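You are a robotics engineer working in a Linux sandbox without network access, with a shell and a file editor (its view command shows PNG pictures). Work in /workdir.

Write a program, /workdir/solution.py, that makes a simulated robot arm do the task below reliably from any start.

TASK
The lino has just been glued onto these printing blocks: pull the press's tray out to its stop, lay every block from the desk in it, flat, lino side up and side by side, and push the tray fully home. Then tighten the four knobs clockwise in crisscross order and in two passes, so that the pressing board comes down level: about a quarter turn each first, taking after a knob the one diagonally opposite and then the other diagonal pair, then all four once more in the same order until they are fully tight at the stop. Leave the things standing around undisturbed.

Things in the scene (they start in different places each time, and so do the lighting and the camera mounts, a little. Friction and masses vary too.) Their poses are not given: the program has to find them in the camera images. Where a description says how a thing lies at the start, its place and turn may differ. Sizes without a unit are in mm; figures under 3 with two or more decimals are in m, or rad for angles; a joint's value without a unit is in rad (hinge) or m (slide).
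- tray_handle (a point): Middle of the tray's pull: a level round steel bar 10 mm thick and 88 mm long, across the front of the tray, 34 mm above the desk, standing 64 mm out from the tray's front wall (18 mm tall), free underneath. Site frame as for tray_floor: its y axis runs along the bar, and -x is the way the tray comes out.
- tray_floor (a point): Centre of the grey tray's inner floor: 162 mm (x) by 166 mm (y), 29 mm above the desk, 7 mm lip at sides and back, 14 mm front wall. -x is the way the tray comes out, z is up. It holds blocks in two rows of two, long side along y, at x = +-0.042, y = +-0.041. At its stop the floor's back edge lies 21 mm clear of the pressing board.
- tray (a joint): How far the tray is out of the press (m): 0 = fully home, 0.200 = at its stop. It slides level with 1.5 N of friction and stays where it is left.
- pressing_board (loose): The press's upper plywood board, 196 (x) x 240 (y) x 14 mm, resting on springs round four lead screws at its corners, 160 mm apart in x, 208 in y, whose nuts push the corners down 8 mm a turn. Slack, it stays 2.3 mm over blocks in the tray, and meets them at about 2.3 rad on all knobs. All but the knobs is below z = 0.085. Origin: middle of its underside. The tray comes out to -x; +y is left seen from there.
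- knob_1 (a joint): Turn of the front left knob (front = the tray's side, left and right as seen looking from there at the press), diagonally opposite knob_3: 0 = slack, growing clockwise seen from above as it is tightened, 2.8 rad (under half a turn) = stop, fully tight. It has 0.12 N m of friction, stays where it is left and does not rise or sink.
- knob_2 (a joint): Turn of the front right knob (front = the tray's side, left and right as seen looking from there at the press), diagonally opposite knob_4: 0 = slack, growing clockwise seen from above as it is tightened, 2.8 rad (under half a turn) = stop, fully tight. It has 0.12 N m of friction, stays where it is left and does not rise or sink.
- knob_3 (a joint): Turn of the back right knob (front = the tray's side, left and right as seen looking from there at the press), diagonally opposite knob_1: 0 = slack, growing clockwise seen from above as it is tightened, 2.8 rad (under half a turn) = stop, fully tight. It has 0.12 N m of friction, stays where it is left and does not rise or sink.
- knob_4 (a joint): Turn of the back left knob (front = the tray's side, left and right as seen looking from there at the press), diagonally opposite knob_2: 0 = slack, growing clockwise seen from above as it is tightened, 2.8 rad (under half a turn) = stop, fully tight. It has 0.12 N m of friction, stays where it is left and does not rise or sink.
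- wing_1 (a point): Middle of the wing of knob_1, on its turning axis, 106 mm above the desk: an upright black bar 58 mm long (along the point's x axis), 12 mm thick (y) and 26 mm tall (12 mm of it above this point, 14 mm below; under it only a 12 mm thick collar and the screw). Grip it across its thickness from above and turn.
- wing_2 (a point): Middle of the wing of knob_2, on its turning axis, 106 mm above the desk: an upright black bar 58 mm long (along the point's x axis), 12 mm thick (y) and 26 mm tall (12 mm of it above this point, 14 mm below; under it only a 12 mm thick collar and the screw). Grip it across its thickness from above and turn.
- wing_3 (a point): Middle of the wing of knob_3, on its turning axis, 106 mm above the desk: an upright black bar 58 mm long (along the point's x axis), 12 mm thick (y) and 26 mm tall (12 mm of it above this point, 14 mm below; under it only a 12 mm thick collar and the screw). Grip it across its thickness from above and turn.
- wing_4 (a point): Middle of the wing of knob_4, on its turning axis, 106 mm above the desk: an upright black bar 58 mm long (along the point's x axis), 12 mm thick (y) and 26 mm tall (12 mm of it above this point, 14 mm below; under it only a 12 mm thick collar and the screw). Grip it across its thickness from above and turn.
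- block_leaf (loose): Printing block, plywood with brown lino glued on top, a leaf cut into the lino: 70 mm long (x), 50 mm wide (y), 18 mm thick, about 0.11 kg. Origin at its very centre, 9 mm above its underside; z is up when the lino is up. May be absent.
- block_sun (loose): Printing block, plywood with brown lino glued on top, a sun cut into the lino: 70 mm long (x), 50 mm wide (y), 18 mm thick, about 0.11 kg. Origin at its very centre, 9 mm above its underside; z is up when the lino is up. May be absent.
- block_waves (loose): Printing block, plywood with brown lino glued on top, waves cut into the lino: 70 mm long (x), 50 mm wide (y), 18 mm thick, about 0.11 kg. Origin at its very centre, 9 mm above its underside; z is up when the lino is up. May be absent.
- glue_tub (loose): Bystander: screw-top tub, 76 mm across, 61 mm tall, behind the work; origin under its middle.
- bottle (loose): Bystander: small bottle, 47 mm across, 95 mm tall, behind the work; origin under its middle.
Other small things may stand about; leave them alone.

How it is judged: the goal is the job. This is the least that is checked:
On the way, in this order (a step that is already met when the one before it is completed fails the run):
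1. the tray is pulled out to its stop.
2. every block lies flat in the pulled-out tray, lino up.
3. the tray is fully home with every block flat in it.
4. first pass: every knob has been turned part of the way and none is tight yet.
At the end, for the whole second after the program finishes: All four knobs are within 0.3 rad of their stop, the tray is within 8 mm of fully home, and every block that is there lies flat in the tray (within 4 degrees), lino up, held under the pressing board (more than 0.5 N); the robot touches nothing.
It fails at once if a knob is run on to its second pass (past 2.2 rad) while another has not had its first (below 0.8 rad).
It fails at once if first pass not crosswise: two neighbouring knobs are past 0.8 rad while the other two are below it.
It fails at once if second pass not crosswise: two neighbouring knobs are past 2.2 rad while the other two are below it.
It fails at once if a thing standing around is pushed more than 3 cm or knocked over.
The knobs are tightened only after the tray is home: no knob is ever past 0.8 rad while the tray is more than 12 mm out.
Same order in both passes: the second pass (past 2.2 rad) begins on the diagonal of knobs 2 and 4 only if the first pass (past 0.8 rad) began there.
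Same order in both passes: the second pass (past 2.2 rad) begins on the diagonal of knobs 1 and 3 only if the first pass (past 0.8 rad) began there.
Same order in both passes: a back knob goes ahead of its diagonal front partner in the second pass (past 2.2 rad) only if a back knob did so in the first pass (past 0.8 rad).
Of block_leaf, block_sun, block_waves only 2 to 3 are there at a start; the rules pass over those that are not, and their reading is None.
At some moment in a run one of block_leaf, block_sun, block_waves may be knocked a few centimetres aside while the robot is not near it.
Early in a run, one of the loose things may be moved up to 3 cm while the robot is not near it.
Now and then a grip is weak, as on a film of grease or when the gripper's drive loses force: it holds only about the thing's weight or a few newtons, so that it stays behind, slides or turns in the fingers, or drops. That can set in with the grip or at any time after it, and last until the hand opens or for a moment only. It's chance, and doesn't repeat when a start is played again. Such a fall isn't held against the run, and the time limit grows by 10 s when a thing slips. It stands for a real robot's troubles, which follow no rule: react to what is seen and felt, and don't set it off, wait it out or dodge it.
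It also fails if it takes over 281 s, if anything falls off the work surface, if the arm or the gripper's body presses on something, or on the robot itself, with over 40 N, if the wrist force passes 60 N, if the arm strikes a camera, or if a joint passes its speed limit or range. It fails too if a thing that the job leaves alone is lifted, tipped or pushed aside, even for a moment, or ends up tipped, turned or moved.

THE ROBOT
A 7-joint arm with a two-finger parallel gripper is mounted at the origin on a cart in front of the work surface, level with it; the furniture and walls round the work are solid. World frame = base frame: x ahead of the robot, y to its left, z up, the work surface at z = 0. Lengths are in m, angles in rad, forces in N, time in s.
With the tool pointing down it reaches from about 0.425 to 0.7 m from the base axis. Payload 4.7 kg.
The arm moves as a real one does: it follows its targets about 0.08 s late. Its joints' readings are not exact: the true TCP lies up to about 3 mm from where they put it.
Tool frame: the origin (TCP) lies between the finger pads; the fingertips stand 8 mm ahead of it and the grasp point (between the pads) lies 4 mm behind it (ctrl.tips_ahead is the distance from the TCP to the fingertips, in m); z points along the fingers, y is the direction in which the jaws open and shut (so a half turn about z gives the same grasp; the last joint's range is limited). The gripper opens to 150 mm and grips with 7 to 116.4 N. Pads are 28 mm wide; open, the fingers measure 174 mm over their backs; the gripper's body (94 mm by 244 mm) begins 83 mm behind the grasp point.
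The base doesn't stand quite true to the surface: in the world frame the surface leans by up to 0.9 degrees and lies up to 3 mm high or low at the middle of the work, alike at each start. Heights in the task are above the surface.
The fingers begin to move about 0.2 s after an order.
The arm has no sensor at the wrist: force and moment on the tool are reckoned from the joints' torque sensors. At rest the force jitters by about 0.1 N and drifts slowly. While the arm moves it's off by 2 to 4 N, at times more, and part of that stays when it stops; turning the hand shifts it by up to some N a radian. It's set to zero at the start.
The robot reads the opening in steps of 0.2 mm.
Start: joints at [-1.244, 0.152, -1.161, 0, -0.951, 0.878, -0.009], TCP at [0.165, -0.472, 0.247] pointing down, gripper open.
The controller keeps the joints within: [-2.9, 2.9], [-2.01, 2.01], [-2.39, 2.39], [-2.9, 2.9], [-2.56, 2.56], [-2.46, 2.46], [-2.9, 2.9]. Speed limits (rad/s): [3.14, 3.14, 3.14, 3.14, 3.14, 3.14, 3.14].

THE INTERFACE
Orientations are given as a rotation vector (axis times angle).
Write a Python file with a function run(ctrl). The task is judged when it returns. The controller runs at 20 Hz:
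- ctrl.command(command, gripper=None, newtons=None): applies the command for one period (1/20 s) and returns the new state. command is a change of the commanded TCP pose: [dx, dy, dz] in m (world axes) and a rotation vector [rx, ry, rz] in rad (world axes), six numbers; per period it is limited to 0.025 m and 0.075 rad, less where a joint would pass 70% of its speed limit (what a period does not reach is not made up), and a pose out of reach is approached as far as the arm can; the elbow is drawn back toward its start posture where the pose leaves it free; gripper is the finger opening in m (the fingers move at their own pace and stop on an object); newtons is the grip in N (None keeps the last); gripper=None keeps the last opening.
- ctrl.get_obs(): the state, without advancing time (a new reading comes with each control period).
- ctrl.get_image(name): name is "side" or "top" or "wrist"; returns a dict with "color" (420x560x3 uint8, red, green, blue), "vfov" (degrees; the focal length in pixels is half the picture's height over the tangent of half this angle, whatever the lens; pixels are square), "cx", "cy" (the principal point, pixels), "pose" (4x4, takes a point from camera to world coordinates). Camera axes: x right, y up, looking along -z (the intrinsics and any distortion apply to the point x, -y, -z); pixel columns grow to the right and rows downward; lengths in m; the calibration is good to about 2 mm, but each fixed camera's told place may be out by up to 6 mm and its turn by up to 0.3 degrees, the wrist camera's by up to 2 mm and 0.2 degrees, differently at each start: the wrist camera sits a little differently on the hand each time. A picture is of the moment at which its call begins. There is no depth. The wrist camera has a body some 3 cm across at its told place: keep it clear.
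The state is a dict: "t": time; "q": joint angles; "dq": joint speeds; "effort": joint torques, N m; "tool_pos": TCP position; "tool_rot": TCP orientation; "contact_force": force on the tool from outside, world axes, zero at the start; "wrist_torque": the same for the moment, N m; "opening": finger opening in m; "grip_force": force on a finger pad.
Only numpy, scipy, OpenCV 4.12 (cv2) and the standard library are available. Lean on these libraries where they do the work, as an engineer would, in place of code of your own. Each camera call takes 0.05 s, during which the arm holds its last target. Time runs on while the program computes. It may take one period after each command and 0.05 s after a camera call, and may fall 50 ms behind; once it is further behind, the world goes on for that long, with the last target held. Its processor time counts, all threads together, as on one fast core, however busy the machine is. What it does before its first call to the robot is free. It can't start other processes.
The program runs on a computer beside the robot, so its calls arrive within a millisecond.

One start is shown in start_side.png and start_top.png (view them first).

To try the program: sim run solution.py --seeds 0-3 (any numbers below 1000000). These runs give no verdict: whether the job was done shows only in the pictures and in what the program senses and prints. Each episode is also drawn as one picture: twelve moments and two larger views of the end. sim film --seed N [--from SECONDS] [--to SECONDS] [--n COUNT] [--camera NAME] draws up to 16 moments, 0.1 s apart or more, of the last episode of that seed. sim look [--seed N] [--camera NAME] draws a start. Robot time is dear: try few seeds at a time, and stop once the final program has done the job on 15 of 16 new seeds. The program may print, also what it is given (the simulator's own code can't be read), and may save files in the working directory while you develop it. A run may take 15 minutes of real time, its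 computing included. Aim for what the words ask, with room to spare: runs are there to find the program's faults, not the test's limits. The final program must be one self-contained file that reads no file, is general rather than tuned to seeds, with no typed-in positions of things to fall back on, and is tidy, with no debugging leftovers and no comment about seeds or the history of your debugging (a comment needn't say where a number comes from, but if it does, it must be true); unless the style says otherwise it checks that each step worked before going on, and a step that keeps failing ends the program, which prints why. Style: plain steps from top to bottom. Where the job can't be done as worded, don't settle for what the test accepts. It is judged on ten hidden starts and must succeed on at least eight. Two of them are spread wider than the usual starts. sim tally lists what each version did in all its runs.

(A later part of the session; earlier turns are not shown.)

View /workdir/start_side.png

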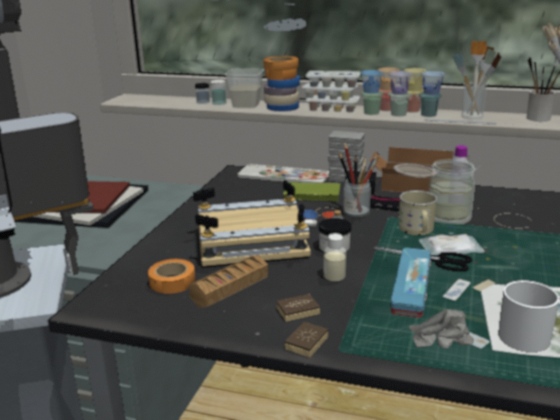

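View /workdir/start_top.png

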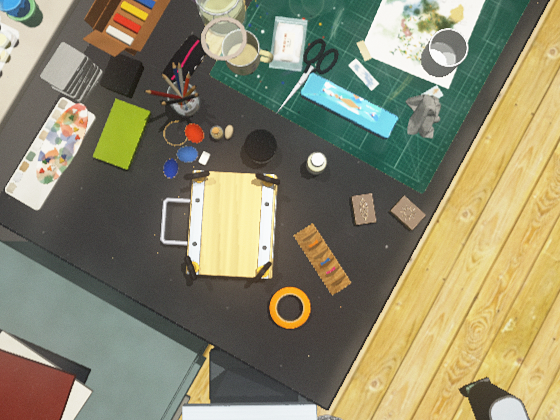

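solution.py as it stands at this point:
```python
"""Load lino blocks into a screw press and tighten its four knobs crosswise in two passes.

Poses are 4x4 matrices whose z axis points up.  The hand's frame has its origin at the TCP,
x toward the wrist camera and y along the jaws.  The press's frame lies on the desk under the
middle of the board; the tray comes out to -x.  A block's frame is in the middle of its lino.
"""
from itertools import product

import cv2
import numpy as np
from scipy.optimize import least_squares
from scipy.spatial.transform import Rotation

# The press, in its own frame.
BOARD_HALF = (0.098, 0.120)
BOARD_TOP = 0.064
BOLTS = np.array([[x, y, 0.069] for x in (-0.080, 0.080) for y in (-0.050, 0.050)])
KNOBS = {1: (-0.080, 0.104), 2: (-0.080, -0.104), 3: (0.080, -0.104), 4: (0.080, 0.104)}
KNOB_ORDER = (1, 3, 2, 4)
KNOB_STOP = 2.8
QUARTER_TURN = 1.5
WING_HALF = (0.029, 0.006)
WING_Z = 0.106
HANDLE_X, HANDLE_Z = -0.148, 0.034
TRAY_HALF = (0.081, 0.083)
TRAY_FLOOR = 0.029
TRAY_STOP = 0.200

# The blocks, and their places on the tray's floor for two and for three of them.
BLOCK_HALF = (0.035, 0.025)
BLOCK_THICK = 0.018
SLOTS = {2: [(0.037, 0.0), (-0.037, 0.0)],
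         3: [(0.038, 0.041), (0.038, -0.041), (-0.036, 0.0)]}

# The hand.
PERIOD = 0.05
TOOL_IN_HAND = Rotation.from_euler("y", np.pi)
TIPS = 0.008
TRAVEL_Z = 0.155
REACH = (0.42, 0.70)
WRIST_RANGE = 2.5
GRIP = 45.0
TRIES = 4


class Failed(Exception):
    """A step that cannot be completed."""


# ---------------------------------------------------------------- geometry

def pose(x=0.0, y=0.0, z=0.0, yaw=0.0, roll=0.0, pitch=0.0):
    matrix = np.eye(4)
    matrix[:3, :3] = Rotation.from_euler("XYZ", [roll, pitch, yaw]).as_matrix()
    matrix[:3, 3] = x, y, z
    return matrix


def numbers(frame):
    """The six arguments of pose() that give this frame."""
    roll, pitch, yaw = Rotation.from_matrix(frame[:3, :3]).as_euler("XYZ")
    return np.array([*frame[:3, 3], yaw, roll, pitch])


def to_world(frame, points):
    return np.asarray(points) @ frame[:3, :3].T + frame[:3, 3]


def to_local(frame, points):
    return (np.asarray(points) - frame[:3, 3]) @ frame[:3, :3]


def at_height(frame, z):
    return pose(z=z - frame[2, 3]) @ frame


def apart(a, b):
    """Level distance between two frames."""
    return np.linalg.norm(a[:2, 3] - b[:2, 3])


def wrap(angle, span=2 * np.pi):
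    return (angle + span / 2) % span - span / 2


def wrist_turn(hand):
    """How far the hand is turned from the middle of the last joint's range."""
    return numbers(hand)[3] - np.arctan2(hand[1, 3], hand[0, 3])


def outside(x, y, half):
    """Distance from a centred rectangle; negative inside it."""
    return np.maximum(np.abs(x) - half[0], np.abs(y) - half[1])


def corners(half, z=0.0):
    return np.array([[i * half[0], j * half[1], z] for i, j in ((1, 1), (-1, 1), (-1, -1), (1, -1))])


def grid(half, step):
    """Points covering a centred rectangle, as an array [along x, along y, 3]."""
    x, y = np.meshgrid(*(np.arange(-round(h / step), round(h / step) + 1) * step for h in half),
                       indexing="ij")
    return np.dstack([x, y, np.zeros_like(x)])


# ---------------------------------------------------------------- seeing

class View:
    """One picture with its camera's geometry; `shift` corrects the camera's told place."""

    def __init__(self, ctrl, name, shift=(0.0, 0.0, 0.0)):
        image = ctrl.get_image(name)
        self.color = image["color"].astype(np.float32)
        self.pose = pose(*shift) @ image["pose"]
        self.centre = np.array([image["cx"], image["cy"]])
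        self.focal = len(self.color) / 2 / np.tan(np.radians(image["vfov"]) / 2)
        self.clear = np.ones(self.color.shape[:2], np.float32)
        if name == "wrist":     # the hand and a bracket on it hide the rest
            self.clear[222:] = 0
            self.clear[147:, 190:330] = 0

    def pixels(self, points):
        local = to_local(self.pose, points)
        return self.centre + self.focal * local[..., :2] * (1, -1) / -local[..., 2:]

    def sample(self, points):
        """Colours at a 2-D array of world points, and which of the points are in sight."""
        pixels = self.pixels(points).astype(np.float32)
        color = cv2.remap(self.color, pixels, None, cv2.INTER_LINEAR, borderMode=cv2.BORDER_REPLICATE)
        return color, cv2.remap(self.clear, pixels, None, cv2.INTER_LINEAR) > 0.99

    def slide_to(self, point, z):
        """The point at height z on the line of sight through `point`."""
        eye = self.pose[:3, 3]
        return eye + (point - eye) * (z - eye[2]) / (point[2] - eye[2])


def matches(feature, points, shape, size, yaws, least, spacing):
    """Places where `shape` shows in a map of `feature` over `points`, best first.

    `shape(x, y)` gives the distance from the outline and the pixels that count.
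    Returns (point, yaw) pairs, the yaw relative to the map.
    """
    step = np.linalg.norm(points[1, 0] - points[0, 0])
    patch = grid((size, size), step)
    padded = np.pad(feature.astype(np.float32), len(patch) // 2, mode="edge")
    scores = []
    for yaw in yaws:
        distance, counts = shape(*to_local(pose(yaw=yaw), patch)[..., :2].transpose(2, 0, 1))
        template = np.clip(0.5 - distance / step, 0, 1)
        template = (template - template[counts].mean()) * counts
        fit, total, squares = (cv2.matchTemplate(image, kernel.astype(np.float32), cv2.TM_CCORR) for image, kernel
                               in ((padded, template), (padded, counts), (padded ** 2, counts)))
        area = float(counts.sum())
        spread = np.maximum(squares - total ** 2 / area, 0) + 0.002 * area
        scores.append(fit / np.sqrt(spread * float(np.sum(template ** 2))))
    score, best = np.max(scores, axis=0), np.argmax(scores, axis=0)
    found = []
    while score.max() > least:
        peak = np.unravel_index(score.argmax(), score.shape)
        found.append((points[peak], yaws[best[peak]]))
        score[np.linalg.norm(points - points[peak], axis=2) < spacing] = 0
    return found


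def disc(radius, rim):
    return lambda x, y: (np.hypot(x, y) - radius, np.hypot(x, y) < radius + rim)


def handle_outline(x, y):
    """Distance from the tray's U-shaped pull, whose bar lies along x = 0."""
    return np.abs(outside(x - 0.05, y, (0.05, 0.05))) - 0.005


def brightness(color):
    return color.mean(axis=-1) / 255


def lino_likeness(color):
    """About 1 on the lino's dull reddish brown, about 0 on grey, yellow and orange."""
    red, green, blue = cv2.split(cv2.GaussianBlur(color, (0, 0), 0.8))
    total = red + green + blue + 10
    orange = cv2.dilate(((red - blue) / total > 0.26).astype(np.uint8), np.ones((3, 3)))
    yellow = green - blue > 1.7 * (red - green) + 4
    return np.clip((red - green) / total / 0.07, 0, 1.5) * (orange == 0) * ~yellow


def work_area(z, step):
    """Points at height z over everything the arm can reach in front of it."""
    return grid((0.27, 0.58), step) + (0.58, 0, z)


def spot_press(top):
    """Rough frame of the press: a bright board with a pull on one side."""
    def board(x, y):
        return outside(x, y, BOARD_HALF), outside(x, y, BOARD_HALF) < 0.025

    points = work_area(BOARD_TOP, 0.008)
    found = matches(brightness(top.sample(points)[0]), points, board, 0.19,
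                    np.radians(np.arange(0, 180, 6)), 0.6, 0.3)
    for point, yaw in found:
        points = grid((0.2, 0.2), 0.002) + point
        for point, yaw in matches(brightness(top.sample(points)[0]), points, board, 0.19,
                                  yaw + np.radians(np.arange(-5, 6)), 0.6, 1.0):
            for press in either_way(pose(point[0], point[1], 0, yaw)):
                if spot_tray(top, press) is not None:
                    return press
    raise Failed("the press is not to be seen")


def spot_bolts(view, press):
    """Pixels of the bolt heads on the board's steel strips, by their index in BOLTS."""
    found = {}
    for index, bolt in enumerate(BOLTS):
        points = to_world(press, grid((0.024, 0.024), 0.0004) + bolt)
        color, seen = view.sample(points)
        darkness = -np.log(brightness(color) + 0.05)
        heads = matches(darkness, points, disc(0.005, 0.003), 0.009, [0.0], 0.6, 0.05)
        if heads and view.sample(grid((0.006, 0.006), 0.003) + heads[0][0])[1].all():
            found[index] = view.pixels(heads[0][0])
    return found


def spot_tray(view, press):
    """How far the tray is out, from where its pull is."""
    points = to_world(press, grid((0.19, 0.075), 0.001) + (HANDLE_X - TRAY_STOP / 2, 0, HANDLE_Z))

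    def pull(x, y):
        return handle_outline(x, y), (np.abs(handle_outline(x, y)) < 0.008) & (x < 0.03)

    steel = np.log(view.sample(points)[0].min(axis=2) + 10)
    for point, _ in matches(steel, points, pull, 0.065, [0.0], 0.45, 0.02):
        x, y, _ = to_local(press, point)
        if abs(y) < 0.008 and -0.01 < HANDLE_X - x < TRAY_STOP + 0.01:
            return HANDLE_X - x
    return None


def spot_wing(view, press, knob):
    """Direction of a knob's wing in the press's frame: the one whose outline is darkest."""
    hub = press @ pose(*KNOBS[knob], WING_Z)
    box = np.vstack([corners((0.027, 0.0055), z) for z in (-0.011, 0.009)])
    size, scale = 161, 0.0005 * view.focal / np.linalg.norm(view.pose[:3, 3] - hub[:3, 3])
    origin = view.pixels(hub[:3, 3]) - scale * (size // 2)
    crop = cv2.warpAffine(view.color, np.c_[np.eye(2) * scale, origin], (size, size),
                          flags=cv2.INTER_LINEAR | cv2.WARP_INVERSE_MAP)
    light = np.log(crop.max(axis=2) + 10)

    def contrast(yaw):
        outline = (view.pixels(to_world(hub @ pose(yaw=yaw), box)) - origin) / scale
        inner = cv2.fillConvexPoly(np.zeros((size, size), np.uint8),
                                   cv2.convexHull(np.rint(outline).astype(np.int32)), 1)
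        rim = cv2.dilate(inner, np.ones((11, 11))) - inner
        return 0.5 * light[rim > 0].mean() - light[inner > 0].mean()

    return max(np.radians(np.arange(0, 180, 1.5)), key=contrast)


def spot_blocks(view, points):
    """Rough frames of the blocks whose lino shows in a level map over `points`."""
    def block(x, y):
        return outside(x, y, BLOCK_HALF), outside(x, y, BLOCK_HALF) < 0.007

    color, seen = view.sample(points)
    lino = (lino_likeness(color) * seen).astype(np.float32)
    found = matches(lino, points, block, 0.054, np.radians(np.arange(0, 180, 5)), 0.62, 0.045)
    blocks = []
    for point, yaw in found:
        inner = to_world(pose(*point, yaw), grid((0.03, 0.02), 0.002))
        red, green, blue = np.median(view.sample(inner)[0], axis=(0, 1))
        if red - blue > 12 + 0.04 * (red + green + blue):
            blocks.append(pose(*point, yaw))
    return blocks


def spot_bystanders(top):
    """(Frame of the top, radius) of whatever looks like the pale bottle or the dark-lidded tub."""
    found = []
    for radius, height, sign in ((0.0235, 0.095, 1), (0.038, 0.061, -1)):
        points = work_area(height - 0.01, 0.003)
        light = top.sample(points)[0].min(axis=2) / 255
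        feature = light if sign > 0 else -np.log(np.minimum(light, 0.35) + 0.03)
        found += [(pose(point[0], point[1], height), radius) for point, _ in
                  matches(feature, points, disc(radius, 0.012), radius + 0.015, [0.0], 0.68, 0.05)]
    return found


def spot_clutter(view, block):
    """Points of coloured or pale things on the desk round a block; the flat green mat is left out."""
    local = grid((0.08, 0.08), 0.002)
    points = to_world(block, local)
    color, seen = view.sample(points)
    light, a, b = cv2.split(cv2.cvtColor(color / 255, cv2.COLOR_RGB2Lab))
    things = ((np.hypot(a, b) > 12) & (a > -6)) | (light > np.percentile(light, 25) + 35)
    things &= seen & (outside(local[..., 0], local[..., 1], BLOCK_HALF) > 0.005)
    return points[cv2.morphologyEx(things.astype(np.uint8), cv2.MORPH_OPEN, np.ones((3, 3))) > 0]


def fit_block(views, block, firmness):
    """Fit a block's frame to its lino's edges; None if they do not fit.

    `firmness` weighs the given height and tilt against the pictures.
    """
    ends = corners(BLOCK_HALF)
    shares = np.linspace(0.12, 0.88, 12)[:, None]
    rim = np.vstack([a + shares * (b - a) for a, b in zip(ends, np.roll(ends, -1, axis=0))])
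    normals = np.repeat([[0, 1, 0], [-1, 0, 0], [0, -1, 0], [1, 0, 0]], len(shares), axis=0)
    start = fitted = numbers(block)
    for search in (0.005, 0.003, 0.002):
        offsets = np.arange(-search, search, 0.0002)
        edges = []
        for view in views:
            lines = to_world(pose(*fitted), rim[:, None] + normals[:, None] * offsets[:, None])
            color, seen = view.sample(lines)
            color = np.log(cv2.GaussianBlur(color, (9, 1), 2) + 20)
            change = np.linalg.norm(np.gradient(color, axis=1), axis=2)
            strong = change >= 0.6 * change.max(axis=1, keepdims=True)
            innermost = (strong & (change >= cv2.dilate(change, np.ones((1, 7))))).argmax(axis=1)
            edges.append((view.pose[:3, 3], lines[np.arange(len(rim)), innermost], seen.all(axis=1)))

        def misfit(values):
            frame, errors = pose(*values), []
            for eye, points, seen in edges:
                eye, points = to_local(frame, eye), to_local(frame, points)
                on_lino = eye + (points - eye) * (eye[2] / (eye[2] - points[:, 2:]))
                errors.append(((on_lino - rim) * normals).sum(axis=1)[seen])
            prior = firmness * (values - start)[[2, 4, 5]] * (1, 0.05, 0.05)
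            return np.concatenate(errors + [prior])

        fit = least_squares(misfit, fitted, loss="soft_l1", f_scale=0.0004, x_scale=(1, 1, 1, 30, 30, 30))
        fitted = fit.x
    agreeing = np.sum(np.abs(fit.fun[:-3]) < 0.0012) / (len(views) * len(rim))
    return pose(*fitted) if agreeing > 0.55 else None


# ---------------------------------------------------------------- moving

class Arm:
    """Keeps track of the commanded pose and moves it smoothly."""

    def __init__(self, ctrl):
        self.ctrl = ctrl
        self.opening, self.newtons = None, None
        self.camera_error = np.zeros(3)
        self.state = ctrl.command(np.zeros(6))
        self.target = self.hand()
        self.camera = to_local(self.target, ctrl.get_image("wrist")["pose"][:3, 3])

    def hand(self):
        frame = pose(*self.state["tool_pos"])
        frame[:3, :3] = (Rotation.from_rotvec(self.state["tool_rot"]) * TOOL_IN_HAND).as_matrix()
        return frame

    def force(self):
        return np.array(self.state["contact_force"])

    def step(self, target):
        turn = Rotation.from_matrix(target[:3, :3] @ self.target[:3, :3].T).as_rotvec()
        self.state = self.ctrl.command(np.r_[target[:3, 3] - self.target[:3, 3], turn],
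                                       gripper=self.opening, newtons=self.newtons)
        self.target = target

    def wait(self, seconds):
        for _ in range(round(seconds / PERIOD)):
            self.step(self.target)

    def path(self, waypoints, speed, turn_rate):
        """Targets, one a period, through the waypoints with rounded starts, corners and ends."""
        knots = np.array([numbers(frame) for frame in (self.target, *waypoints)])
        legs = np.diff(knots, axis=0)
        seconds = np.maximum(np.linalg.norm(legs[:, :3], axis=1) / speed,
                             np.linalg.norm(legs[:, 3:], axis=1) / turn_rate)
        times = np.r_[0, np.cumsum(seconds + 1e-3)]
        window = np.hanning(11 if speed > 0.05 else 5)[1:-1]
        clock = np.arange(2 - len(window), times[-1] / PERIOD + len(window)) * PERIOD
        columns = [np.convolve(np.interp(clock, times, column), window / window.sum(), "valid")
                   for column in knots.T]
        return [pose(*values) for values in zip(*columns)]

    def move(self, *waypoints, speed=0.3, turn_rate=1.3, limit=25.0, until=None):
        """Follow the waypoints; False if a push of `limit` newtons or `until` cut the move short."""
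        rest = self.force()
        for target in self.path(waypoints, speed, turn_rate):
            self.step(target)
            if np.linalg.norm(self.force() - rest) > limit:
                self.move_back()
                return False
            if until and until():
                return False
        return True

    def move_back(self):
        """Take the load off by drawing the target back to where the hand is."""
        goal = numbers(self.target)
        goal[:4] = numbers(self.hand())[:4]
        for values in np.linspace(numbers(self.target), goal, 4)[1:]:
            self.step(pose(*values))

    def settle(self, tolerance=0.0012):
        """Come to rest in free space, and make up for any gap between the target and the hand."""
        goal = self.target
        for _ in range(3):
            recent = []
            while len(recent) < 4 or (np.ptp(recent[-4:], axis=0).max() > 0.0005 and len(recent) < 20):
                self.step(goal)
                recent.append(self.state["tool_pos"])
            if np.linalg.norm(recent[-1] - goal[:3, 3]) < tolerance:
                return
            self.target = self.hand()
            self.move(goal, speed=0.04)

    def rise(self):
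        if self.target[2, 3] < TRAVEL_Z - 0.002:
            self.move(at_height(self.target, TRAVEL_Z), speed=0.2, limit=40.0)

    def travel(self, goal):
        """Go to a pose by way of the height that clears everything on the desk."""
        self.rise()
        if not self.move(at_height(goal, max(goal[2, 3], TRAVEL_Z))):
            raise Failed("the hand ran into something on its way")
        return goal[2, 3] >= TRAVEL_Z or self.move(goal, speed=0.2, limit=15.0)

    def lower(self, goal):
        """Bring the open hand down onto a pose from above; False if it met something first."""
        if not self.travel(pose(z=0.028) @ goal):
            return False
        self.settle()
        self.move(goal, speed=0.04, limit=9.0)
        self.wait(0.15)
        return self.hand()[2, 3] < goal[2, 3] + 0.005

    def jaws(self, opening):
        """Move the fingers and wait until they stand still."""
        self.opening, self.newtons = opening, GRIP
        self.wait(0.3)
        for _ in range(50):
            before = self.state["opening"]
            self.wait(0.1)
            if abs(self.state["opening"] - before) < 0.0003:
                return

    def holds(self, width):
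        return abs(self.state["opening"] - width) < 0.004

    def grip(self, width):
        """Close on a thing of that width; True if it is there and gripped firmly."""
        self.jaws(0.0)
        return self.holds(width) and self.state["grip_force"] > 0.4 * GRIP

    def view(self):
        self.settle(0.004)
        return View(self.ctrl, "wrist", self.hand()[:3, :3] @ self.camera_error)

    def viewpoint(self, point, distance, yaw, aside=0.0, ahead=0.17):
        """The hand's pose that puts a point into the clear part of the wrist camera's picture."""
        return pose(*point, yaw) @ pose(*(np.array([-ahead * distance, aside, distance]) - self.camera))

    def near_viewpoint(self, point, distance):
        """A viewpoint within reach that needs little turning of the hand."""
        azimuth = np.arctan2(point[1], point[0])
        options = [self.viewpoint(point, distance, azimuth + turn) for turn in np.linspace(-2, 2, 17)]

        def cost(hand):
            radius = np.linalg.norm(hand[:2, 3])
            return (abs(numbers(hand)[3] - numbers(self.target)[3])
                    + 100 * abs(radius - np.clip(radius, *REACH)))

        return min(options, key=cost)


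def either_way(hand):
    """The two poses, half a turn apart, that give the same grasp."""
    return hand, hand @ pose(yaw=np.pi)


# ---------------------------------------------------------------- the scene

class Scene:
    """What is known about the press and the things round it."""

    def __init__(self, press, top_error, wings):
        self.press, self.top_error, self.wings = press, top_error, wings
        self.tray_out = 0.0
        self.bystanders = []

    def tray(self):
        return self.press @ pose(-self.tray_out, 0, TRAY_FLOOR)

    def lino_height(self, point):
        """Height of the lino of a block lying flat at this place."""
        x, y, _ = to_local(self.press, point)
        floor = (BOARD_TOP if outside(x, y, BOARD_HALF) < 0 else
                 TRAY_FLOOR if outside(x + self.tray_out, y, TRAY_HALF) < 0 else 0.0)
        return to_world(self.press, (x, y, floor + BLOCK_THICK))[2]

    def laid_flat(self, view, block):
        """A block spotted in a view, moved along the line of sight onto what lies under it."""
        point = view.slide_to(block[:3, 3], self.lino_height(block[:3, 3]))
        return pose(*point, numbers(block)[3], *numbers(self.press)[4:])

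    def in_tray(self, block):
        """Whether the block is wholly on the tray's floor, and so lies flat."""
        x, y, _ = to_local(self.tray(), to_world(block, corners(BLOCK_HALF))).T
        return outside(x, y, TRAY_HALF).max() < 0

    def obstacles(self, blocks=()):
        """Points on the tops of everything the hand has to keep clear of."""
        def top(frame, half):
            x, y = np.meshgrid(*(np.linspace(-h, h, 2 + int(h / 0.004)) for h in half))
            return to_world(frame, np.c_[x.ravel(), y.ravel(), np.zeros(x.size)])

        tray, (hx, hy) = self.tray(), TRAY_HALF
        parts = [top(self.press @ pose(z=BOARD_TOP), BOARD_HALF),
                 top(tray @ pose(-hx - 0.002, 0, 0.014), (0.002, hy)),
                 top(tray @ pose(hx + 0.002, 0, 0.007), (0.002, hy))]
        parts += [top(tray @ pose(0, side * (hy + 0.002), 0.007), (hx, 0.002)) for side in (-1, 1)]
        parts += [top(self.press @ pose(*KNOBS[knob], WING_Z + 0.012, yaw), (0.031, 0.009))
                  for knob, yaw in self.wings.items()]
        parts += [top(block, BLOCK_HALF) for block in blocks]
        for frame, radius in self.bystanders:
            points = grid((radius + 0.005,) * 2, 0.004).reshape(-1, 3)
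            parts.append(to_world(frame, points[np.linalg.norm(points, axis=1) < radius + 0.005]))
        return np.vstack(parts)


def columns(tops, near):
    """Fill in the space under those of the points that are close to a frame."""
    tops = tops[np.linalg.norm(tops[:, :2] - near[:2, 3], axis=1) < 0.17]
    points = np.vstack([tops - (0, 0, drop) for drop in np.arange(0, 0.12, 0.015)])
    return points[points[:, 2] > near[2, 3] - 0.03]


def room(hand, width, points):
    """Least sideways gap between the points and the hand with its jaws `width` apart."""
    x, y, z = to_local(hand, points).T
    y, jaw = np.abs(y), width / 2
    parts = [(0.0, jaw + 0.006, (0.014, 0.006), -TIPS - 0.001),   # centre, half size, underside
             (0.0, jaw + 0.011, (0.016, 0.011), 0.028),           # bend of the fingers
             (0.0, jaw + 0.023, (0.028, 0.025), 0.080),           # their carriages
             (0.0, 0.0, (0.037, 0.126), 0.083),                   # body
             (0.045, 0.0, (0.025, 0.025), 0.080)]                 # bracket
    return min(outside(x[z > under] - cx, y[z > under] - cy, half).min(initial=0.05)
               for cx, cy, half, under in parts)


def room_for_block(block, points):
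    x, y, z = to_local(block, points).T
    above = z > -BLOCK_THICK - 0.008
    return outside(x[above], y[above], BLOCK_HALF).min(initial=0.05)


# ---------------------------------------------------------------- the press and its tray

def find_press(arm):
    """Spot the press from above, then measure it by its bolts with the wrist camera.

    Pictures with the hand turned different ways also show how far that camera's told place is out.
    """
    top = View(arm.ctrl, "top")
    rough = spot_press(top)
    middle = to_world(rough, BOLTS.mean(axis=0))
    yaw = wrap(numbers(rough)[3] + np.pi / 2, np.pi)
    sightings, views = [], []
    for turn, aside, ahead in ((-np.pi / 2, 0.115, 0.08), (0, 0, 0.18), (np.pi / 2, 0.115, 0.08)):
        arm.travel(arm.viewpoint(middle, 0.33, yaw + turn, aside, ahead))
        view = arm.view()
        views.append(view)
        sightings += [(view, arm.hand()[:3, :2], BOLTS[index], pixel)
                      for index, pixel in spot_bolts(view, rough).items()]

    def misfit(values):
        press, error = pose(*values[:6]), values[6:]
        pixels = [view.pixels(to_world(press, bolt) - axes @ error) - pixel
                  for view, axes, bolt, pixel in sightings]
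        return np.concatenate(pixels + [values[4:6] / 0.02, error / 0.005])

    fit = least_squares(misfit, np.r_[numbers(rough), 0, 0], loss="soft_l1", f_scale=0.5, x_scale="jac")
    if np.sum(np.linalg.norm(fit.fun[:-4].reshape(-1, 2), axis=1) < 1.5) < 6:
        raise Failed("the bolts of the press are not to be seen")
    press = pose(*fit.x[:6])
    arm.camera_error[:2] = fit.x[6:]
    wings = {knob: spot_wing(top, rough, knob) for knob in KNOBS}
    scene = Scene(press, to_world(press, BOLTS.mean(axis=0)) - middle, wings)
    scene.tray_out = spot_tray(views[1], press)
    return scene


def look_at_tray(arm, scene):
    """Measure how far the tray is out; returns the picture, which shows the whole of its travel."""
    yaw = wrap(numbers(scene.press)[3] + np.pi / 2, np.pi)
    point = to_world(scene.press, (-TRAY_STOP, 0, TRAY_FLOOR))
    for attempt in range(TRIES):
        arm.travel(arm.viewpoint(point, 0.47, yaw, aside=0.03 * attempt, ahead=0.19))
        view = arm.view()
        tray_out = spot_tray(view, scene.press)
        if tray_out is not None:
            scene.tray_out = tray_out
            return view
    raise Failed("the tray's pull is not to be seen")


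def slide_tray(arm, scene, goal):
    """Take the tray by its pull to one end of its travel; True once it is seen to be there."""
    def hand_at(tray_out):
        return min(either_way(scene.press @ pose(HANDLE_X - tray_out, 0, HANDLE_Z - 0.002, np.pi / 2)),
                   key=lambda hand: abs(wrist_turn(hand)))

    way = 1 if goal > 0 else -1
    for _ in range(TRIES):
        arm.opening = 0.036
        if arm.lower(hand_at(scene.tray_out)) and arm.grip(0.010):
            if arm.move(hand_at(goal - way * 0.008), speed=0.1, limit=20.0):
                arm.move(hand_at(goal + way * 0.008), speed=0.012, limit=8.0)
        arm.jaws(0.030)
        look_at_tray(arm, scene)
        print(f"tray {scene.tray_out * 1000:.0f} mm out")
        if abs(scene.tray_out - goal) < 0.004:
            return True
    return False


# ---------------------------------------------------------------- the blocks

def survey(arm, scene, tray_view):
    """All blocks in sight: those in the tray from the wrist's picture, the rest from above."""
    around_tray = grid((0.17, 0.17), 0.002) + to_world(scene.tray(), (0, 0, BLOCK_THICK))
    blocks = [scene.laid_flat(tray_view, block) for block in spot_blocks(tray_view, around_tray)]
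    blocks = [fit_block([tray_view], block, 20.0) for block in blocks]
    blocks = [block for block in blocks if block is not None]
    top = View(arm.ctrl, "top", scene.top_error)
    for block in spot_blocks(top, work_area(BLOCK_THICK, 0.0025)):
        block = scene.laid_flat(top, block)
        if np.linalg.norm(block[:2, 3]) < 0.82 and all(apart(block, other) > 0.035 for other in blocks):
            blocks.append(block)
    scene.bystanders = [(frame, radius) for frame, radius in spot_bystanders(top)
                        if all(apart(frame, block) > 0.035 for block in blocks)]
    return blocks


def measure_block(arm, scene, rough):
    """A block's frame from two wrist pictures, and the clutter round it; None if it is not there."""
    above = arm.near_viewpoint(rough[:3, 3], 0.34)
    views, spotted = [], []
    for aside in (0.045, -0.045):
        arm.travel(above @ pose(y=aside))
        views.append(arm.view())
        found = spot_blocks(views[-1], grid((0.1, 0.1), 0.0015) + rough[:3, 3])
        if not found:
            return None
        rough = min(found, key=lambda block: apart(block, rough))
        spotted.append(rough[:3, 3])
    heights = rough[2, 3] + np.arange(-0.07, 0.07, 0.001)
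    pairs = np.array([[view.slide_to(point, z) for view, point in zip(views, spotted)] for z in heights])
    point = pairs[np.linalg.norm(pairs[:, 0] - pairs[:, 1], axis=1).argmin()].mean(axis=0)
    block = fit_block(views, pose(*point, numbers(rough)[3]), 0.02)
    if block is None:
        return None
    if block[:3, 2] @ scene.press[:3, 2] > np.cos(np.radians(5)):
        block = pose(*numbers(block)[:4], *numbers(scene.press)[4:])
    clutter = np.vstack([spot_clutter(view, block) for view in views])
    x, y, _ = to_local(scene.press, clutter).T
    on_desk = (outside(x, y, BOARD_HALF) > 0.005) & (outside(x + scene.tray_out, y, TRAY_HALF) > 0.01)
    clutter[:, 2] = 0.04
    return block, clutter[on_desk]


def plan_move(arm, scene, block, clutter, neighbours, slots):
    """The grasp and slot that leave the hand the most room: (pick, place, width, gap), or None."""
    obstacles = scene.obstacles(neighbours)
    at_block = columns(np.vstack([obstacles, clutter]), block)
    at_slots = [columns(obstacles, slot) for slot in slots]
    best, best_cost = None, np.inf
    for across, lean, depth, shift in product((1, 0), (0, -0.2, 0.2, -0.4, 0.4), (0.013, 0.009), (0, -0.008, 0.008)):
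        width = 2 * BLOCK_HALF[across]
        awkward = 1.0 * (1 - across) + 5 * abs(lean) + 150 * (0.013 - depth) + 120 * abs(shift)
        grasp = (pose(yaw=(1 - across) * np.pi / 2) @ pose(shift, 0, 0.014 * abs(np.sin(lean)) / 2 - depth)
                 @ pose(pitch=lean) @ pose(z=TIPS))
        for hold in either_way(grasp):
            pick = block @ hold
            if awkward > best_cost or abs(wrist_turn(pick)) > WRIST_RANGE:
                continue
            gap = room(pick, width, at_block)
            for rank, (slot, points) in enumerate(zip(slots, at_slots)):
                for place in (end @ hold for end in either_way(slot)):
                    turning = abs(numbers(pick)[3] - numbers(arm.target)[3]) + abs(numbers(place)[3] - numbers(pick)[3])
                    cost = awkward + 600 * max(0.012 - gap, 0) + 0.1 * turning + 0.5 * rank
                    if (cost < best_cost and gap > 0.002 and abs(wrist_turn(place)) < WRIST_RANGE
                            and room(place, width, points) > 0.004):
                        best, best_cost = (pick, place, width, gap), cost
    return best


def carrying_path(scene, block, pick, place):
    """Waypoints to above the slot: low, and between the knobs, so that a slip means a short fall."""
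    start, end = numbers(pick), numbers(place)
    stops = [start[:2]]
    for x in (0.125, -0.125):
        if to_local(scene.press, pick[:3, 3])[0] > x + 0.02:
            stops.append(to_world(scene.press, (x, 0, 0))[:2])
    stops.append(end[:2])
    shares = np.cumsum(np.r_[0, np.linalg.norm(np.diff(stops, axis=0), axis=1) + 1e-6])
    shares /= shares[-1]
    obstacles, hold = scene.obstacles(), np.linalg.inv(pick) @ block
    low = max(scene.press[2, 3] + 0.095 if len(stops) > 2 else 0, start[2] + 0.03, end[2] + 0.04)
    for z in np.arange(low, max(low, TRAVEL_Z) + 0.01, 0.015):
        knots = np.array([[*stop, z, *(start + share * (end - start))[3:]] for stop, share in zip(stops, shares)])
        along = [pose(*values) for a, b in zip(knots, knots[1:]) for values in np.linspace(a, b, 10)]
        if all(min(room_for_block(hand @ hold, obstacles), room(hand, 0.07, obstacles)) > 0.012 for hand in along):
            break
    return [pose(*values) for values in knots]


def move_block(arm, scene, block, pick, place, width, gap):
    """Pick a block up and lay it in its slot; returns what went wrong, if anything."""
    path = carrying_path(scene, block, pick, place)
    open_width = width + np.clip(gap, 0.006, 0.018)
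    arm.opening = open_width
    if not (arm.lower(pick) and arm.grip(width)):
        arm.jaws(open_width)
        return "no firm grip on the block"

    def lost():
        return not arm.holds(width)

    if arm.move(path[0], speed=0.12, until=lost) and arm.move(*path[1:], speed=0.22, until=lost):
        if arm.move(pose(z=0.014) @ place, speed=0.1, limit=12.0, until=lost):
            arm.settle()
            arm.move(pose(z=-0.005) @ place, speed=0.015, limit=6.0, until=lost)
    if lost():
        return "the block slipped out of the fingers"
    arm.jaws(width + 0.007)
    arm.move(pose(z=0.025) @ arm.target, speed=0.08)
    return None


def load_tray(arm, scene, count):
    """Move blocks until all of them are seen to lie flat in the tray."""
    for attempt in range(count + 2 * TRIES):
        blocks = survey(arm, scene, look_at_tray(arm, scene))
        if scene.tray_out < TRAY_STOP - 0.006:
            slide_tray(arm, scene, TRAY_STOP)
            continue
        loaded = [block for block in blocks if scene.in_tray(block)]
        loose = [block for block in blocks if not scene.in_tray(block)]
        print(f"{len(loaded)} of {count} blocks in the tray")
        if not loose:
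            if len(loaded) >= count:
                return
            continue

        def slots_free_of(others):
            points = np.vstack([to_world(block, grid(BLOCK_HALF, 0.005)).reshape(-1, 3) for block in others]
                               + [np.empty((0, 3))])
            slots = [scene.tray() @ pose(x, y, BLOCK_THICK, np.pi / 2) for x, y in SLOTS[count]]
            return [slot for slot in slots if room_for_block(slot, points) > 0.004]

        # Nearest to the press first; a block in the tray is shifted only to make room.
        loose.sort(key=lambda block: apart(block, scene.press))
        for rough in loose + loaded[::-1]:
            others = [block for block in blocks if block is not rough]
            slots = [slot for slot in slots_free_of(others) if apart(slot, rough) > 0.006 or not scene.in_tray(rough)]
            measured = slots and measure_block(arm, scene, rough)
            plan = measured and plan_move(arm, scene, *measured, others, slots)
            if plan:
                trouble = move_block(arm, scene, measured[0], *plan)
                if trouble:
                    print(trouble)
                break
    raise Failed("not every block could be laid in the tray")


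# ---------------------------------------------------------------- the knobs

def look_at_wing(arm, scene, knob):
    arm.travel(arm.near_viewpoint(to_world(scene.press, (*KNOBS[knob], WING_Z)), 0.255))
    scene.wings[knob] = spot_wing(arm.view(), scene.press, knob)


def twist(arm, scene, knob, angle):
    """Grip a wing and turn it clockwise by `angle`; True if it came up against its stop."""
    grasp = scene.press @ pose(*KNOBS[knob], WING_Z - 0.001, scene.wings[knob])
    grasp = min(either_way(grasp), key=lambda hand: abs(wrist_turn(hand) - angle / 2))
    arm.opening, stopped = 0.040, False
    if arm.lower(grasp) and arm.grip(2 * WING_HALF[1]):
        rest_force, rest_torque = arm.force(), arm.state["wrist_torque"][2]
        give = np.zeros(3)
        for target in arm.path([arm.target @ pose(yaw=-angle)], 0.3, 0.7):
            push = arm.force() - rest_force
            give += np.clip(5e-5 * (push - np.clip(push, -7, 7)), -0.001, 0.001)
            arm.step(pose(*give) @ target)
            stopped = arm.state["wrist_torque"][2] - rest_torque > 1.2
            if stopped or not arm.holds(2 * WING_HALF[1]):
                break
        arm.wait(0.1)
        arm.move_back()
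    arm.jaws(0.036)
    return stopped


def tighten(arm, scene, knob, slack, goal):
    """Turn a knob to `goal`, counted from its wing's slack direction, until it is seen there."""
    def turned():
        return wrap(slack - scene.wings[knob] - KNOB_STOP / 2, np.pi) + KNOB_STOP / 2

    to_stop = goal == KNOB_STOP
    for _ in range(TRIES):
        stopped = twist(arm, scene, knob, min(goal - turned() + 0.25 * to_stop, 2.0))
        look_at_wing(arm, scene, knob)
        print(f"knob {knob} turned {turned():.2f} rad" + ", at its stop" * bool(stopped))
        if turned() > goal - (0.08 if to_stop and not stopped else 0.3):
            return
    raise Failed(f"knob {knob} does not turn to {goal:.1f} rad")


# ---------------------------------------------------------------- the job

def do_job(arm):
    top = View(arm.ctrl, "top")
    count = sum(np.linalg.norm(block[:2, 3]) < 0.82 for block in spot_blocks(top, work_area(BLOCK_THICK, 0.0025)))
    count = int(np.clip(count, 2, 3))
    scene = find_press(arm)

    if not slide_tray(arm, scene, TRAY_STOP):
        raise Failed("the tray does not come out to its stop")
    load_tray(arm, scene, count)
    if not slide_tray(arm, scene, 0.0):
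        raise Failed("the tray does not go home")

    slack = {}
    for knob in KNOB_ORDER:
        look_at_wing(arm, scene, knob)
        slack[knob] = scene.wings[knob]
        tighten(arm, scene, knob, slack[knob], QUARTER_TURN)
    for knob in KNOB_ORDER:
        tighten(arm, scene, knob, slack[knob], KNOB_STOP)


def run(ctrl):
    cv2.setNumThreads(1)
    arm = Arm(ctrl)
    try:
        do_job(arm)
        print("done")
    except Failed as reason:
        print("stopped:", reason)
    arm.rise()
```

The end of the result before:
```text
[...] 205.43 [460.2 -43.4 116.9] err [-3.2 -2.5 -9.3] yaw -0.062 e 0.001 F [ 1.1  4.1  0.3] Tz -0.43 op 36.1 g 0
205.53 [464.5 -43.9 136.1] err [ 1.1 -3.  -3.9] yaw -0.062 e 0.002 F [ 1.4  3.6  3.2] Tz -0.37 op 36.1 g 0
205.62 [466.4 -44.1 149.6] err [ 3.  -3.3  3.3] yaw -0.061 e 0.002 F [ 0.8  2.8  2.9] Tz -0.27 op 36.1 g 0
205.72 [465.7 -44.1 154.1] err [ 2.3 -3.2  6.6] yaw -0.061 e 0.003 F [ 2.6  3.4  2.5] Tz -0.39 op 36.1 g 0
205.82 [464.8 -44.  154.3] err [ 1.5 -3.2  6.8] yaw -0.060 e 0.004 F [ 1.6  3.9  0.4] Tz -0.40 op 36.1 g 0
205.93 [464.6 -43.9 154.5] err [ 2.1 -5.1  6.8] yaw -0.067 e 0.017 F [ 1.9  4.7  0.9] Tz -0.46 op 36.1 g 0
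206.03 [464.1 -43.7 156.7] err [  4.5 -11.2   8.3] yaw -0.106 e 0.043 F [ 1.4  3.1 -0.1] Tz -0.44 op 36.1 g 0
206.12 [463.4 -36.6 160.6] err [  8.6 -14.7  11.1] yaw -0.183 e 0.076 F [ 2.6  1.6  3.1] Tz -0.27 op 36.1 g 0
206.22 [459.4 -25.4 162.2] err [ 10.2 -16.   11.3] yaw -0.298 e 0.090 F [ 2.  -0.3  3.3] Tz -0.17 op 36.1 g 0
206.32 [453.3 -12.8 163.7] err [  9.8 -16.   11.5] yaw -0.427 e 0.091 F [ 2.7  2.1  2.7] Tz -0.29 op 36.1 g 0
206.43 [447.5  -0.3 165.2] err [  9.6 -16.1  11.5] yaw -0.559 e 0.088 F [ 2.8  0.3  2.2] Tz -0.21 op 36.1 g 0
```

```bash
cd /workdir; cat > t3.py <<'E'
import pickle,glob,cv2,numpy as np,sys
import solution as S
np.set_printoptions(precision=4,suppress=True,linewidth=200)
L=pickle.load(open(glob.glob('d/run_*'+sys.argv[1]+'*')[0],'rb'))
class C:
    def __init__(s,im): s.im=im
    def get_image(s,n): return s.im
T=[]
for t,n,i,r in L['calls']:
    if n=='measure_block' and r is not None and len(T)<6:
        row=[]
        b=r[0];b=S.pose(*S.numbers(b)[:4])
        for j in (i-1,i):
            v=S.View(C(L['images'][j][2]),'wrist')
            k=v.sample(S.to_world(b,S.grid((.045,.035),.00025)))[0].astype(np.uint8)
            cv2.rectangle(k,(40,40),(240,320),(0,255,0),1);row.append(k)
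        T.append(np.vstack(row))
for t,n,i,r in L['calls']:
    if n=='survey': j=i-1
a=np.hstack(T);b=cv2.resize(L['images'][j][2]['color'][:200],(a.shape[1],int(200*a.shape[1]/560)))
cv2.imwrite('m.png',np.vstack([a,b])[:,:,::-1])
for c,g,o in L['steps']:
    if 202.5<o['t']<204.8 or 149<o['t']<149.8: print(round(o['t'],2),round(o['effort'][6],2),round(o['wrist_torque'][2],2),end=' | ')
E
python3 t3.py 25179
```

View /workdir/m.png

```text
149.03 -0.16 -0.29 | 149.07 -0.15 -0.27 | 149.12 -0.1 -0.22 | 149.18 -0.24 -0.23 | 149.22 -0.33 -0.22 | 149.28 -0.36 -0.24 | 149.32 -0.2 -0.23 | 149.38 -0.03 -0.2 | 149.43 0.13 -0.1 | 149.47 0.07 -0.12 | 149.53 0.22 0.01 | 149.57 0.13 -0.11 | 149.62 0.0 -0.22 | 149.68 0.06 -0.17 | 149.72 -0.09 -0.28 | 149.78 0.15 -0.05 | 202.53 -0.08 -0.28 | 202.57 -0.14 -0.35 | 202.62 0.03 -0.21 | 202.68 0.03 -0.2 | 202.72 -0.12 -0.34 | 202.78 -0.1 -0.3 | 202.82 -0.08 -0.34 | 202.88 -0.04 -0.25 | 202.93 0.05 -0.19 | 202.97 0.04 -0.18 | 203.03 -0.07 -0.3 | 203.07 -0.09 -0.33 | 203.12 0.01 -0.19 | 203.18 0.01 -0.25 | 203.22 -0.03 -0.28 | 203.28 0.14 -0.11 | 203.32 -0.09 -0.29 | 203.38 -0.01 -0.24 | 203.43 -0.03 -0.26 | 203.47 -0.11 -0.32 | 203.53 -0.05 -0.28 | 203.57 -0.01 -0.23 | 203.62 -0.0 -0.19 | 203.68 0.0 -0.25 | 203.72 0.1 -0.12 | 203.78 0.05 -0.2 | 203.82 0.18 -0.05 | 203.88 0.06 -0.19 | 203.93 0.08 -0.17 | 203.97 0.08 -0.17 | 204.03 0.22 0.0 | 204.07 0.17 -0.11 | 204.12 0.22 -0.06 | 204.18 1.07 0.71 | 204.22 1.63 1.11 | 204.28 1.78 1.34 | 204.32 1.75 1.29 | 204.38 1.65 1.32 | 204.43 0.76 1.25 | 204.47 0.77 1.21 | 204.53 0.68 1.11 | 204.57 0.61 1.05 | 204.62 0.61 1.04 | 204.68 0.6 1.04 | 204.72 -0.23 -0.39 | 204.78 -0.09 -0.27 |
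```

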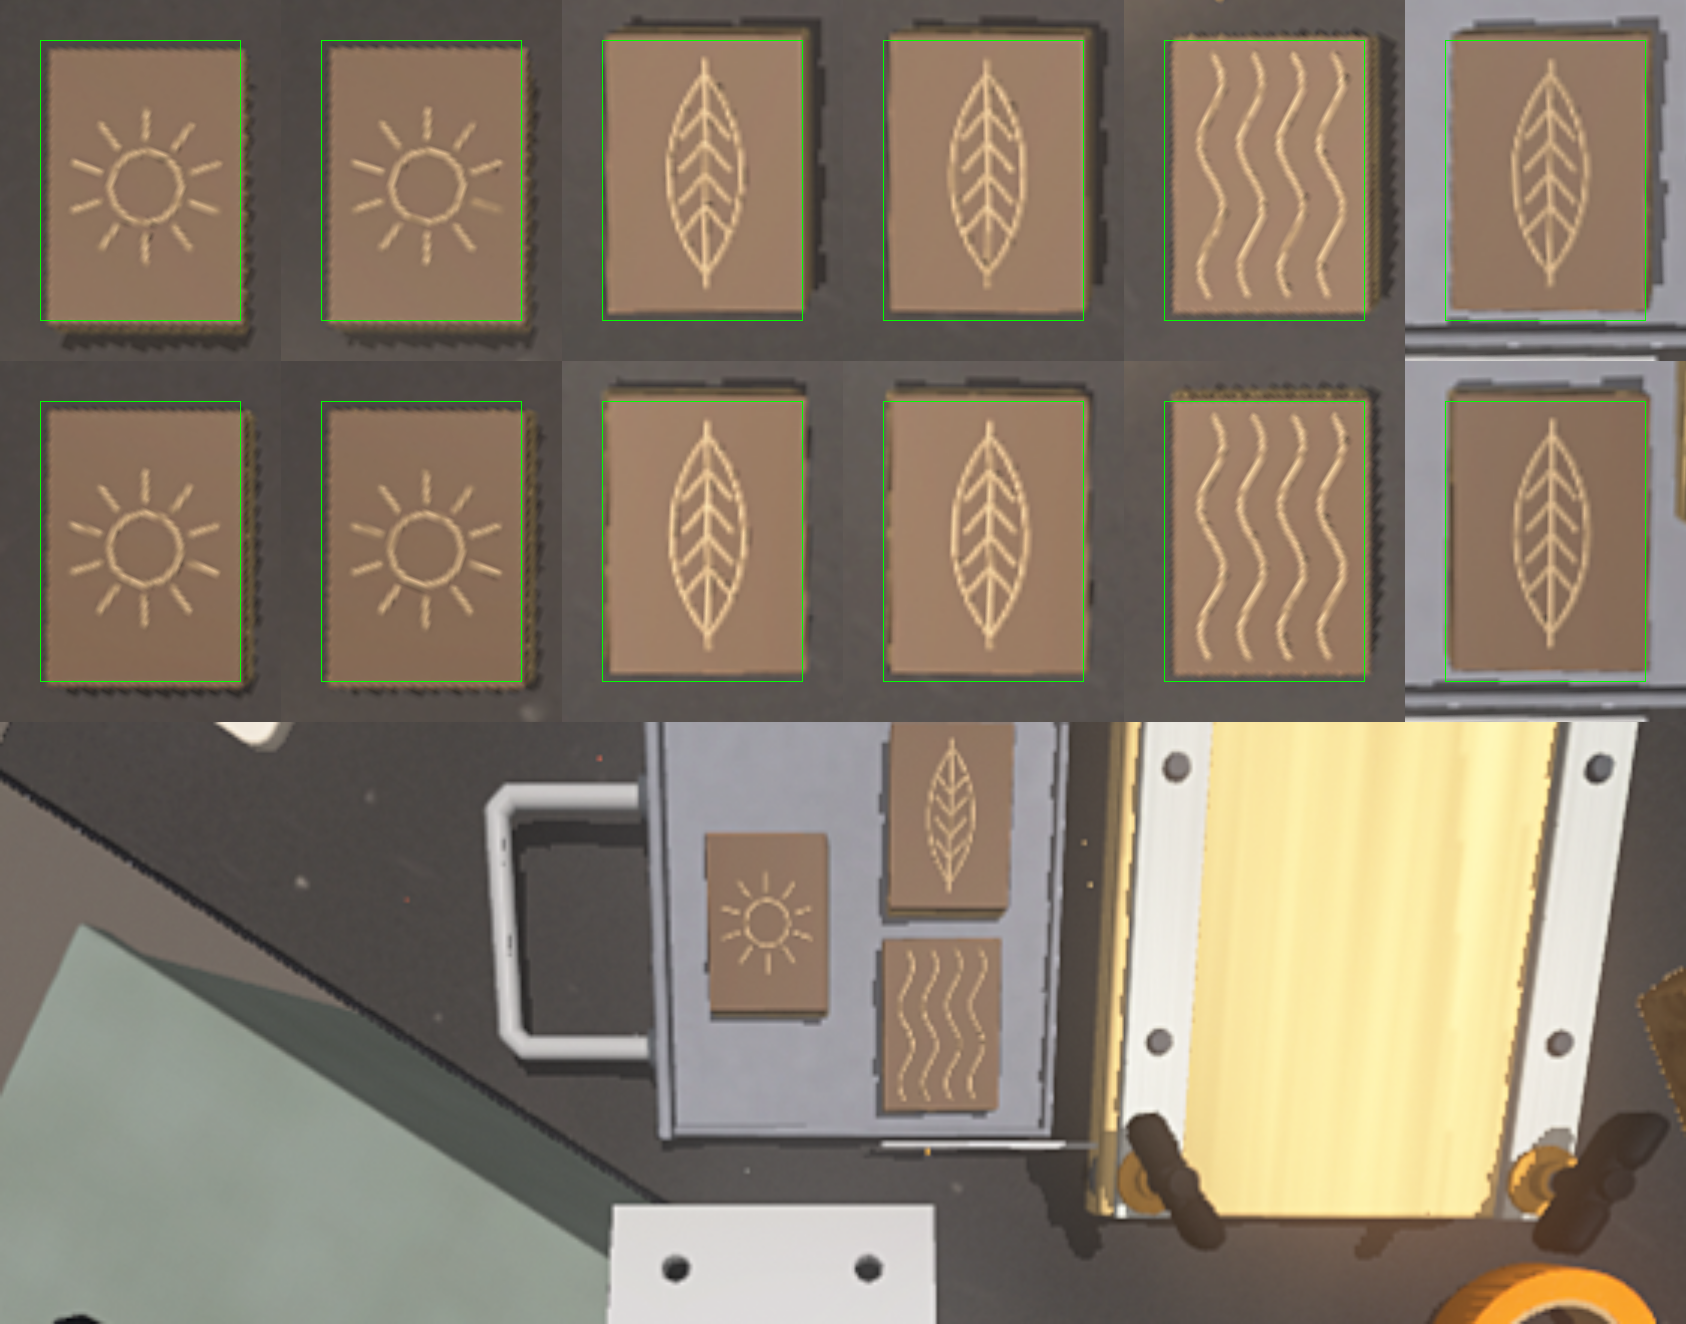

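```bash
cd /workdir; python3 - <<'E'
s=open('solution.py').read()
s=s.replace("BLOCK_THICK = 0.018\n","BLOCK_THICK = 0.018\nLINO_HALF = (0.0344, 0.0244)\n").replace("ends = corners(BLOCK_HALF)","ends = corners(LINO_HALF)")
open('solution.py','w').write(s)
E
cat > t4.py <<'E'
import pickle,glob,cv2,numpy as np,sys
import solution as S
np.set_printoptions(precision=4,suppress=True,linewidth=200)
L=pickle.load(open(glob.glob('d/run_*'+sys.argv[1]+'*')[0],'rb'))
class C:
    def __init__(s,im): s.im=im
    def get_image(s,n): return s.im
press=L['calls'][0][3]
def V(j):
    im=L['images'][j][2];Rm=im['pose'][:3,:3];x=-np.cross(Rm[:,0],(0,0,1))
    return S.View(C(im),'wrist',0.0016*x-0.0009*-Rm[:,0])
for ins in (0.0003,0.0005,0.0007,0.0009):
  S.LINO_HALF=(.035-ins,.025-ins);print(ins)
  for t,n,i,r in L['calls']:
    if n=='measure_block' and r is not None:
        b=S.fit_block([V(i-1),V(i)],S.pose(*S.numbers(r[0])[:4]),.02);print('  ',S.numbers(b),S.to_local(press,b[:3,3])[2].round(4))
E
python3 t4.py 25179
```

```text
0.0003
   [ 0.6265 -0.1279  0.0165  2.0138  0.0227  0.0564] 0.0173
   [ 0.6135 -0.1137  0.0155  1.9653  0.0283  0.0435] 0.0162
   [ 0.6322 -0.2885  0.0158  0.083  -0.0016  0.0179] 0.016
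   [ 0.6276 -0.2877  0.016   0.0824  0.0291  0.0089] 0.0161
   [ 0.5213 -0.3144  0.0173  0.4643  0.0125  0.0489] 0.0168
   [ 0.5941  0.205   0.0461  0.0586  0.1075 -0.0884] 0.048
   [0.5549 0.2627 0.0438 0.0557 0.0458 0.0529] 0.0457
   [ 0.5213 -0.3144  0.0173  0.4636  0.0153  0.0512] 0.0167
0.0005
   [ 0.6264 -0.1279  0.017   2.0115  0.0238  0.0251] 0.0178
   [ 0.6133 -0.1137  0.0162  1.9655  0.0275  0.0129] 0.0169
   [ 0.632  -0.2884  0.0165  0.0834 -0.0074 -0.0006] 0.0167
   [ 0.6274 -0.2877  0.0166  0.0816  0.0212 -0.0106] 0.0167
   [ 0.5211 -0.3144  0.0179  0.4642  0.0004  0.0196] 0.0174
   [0.5937 0.2051 0.0453 0.0534 0.0331 0.0202] 0.0471
   [0.5547 0.2628 0.0447 0.0548 0.0271 0.0363] 0.0465
   [ 0.5211 -0.3144  0.0179  0.4641  0.0034  0.0298] 0.0174
0.0007
   [ 0.6262 -0.1278  0.0177  2.0116  0.021  -0.0039] 0.0184
   [ 0.6132 -0.1137  0.0169  1.966   0.026  -0.0122] 0.0177
   [ 0.6318 -0.2884  0.0173  0.0824 -0.0133 -0.0174] 0.0175
   [ 0.6272 -0.2877  0.0174  0.0812  0.0115 -0.0322] 0.0175
   [ 0.5209 -0.3144  0.0186  0.4636 -0.0067 -0.0004] 0.0181
   [0.5934 0.2052 0.0459 0.0553 0.0006 0.0162] 0.0477
   [ 0.5544  0.263   0.0458  0.0533 -0.0065  0.02  ] 0.0477
   [ 0.5209 -0.3143  0.0186  0.4643 -0.0057  0.0058] 0.0181
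0.0009
   [ 0.626  -0.1278  0.0185  2.0113  0.0237 -0.0371] 0.0192
   [ 0.613  -0.1137  0.0179  1.9646  0.0302 -0.0453] 0.0186
   [ 0.6316 -0.2884  0.0182  0.0815 -0.0111 -0.0369] 0.0184
   [ 0.627  -0.2877  0.0182  0.0796  0.0084 -0.0538] 0.0183
   [ 0.5207 -0.3143  0.0194  0.4633 -0.01   -0.0164] 0.0189
   [ 0.5932  0.2052  0.0467  0.056  -0.0024 -0.0018] 0.0486
   [ 0.5542  0.2629  0.0466  0.0528 -0.0031  0.0036] 0.0484
   [ 0.5207 -0.3143  0.0195  0.4648 -0.0092 -0.0132] 0.0189
```

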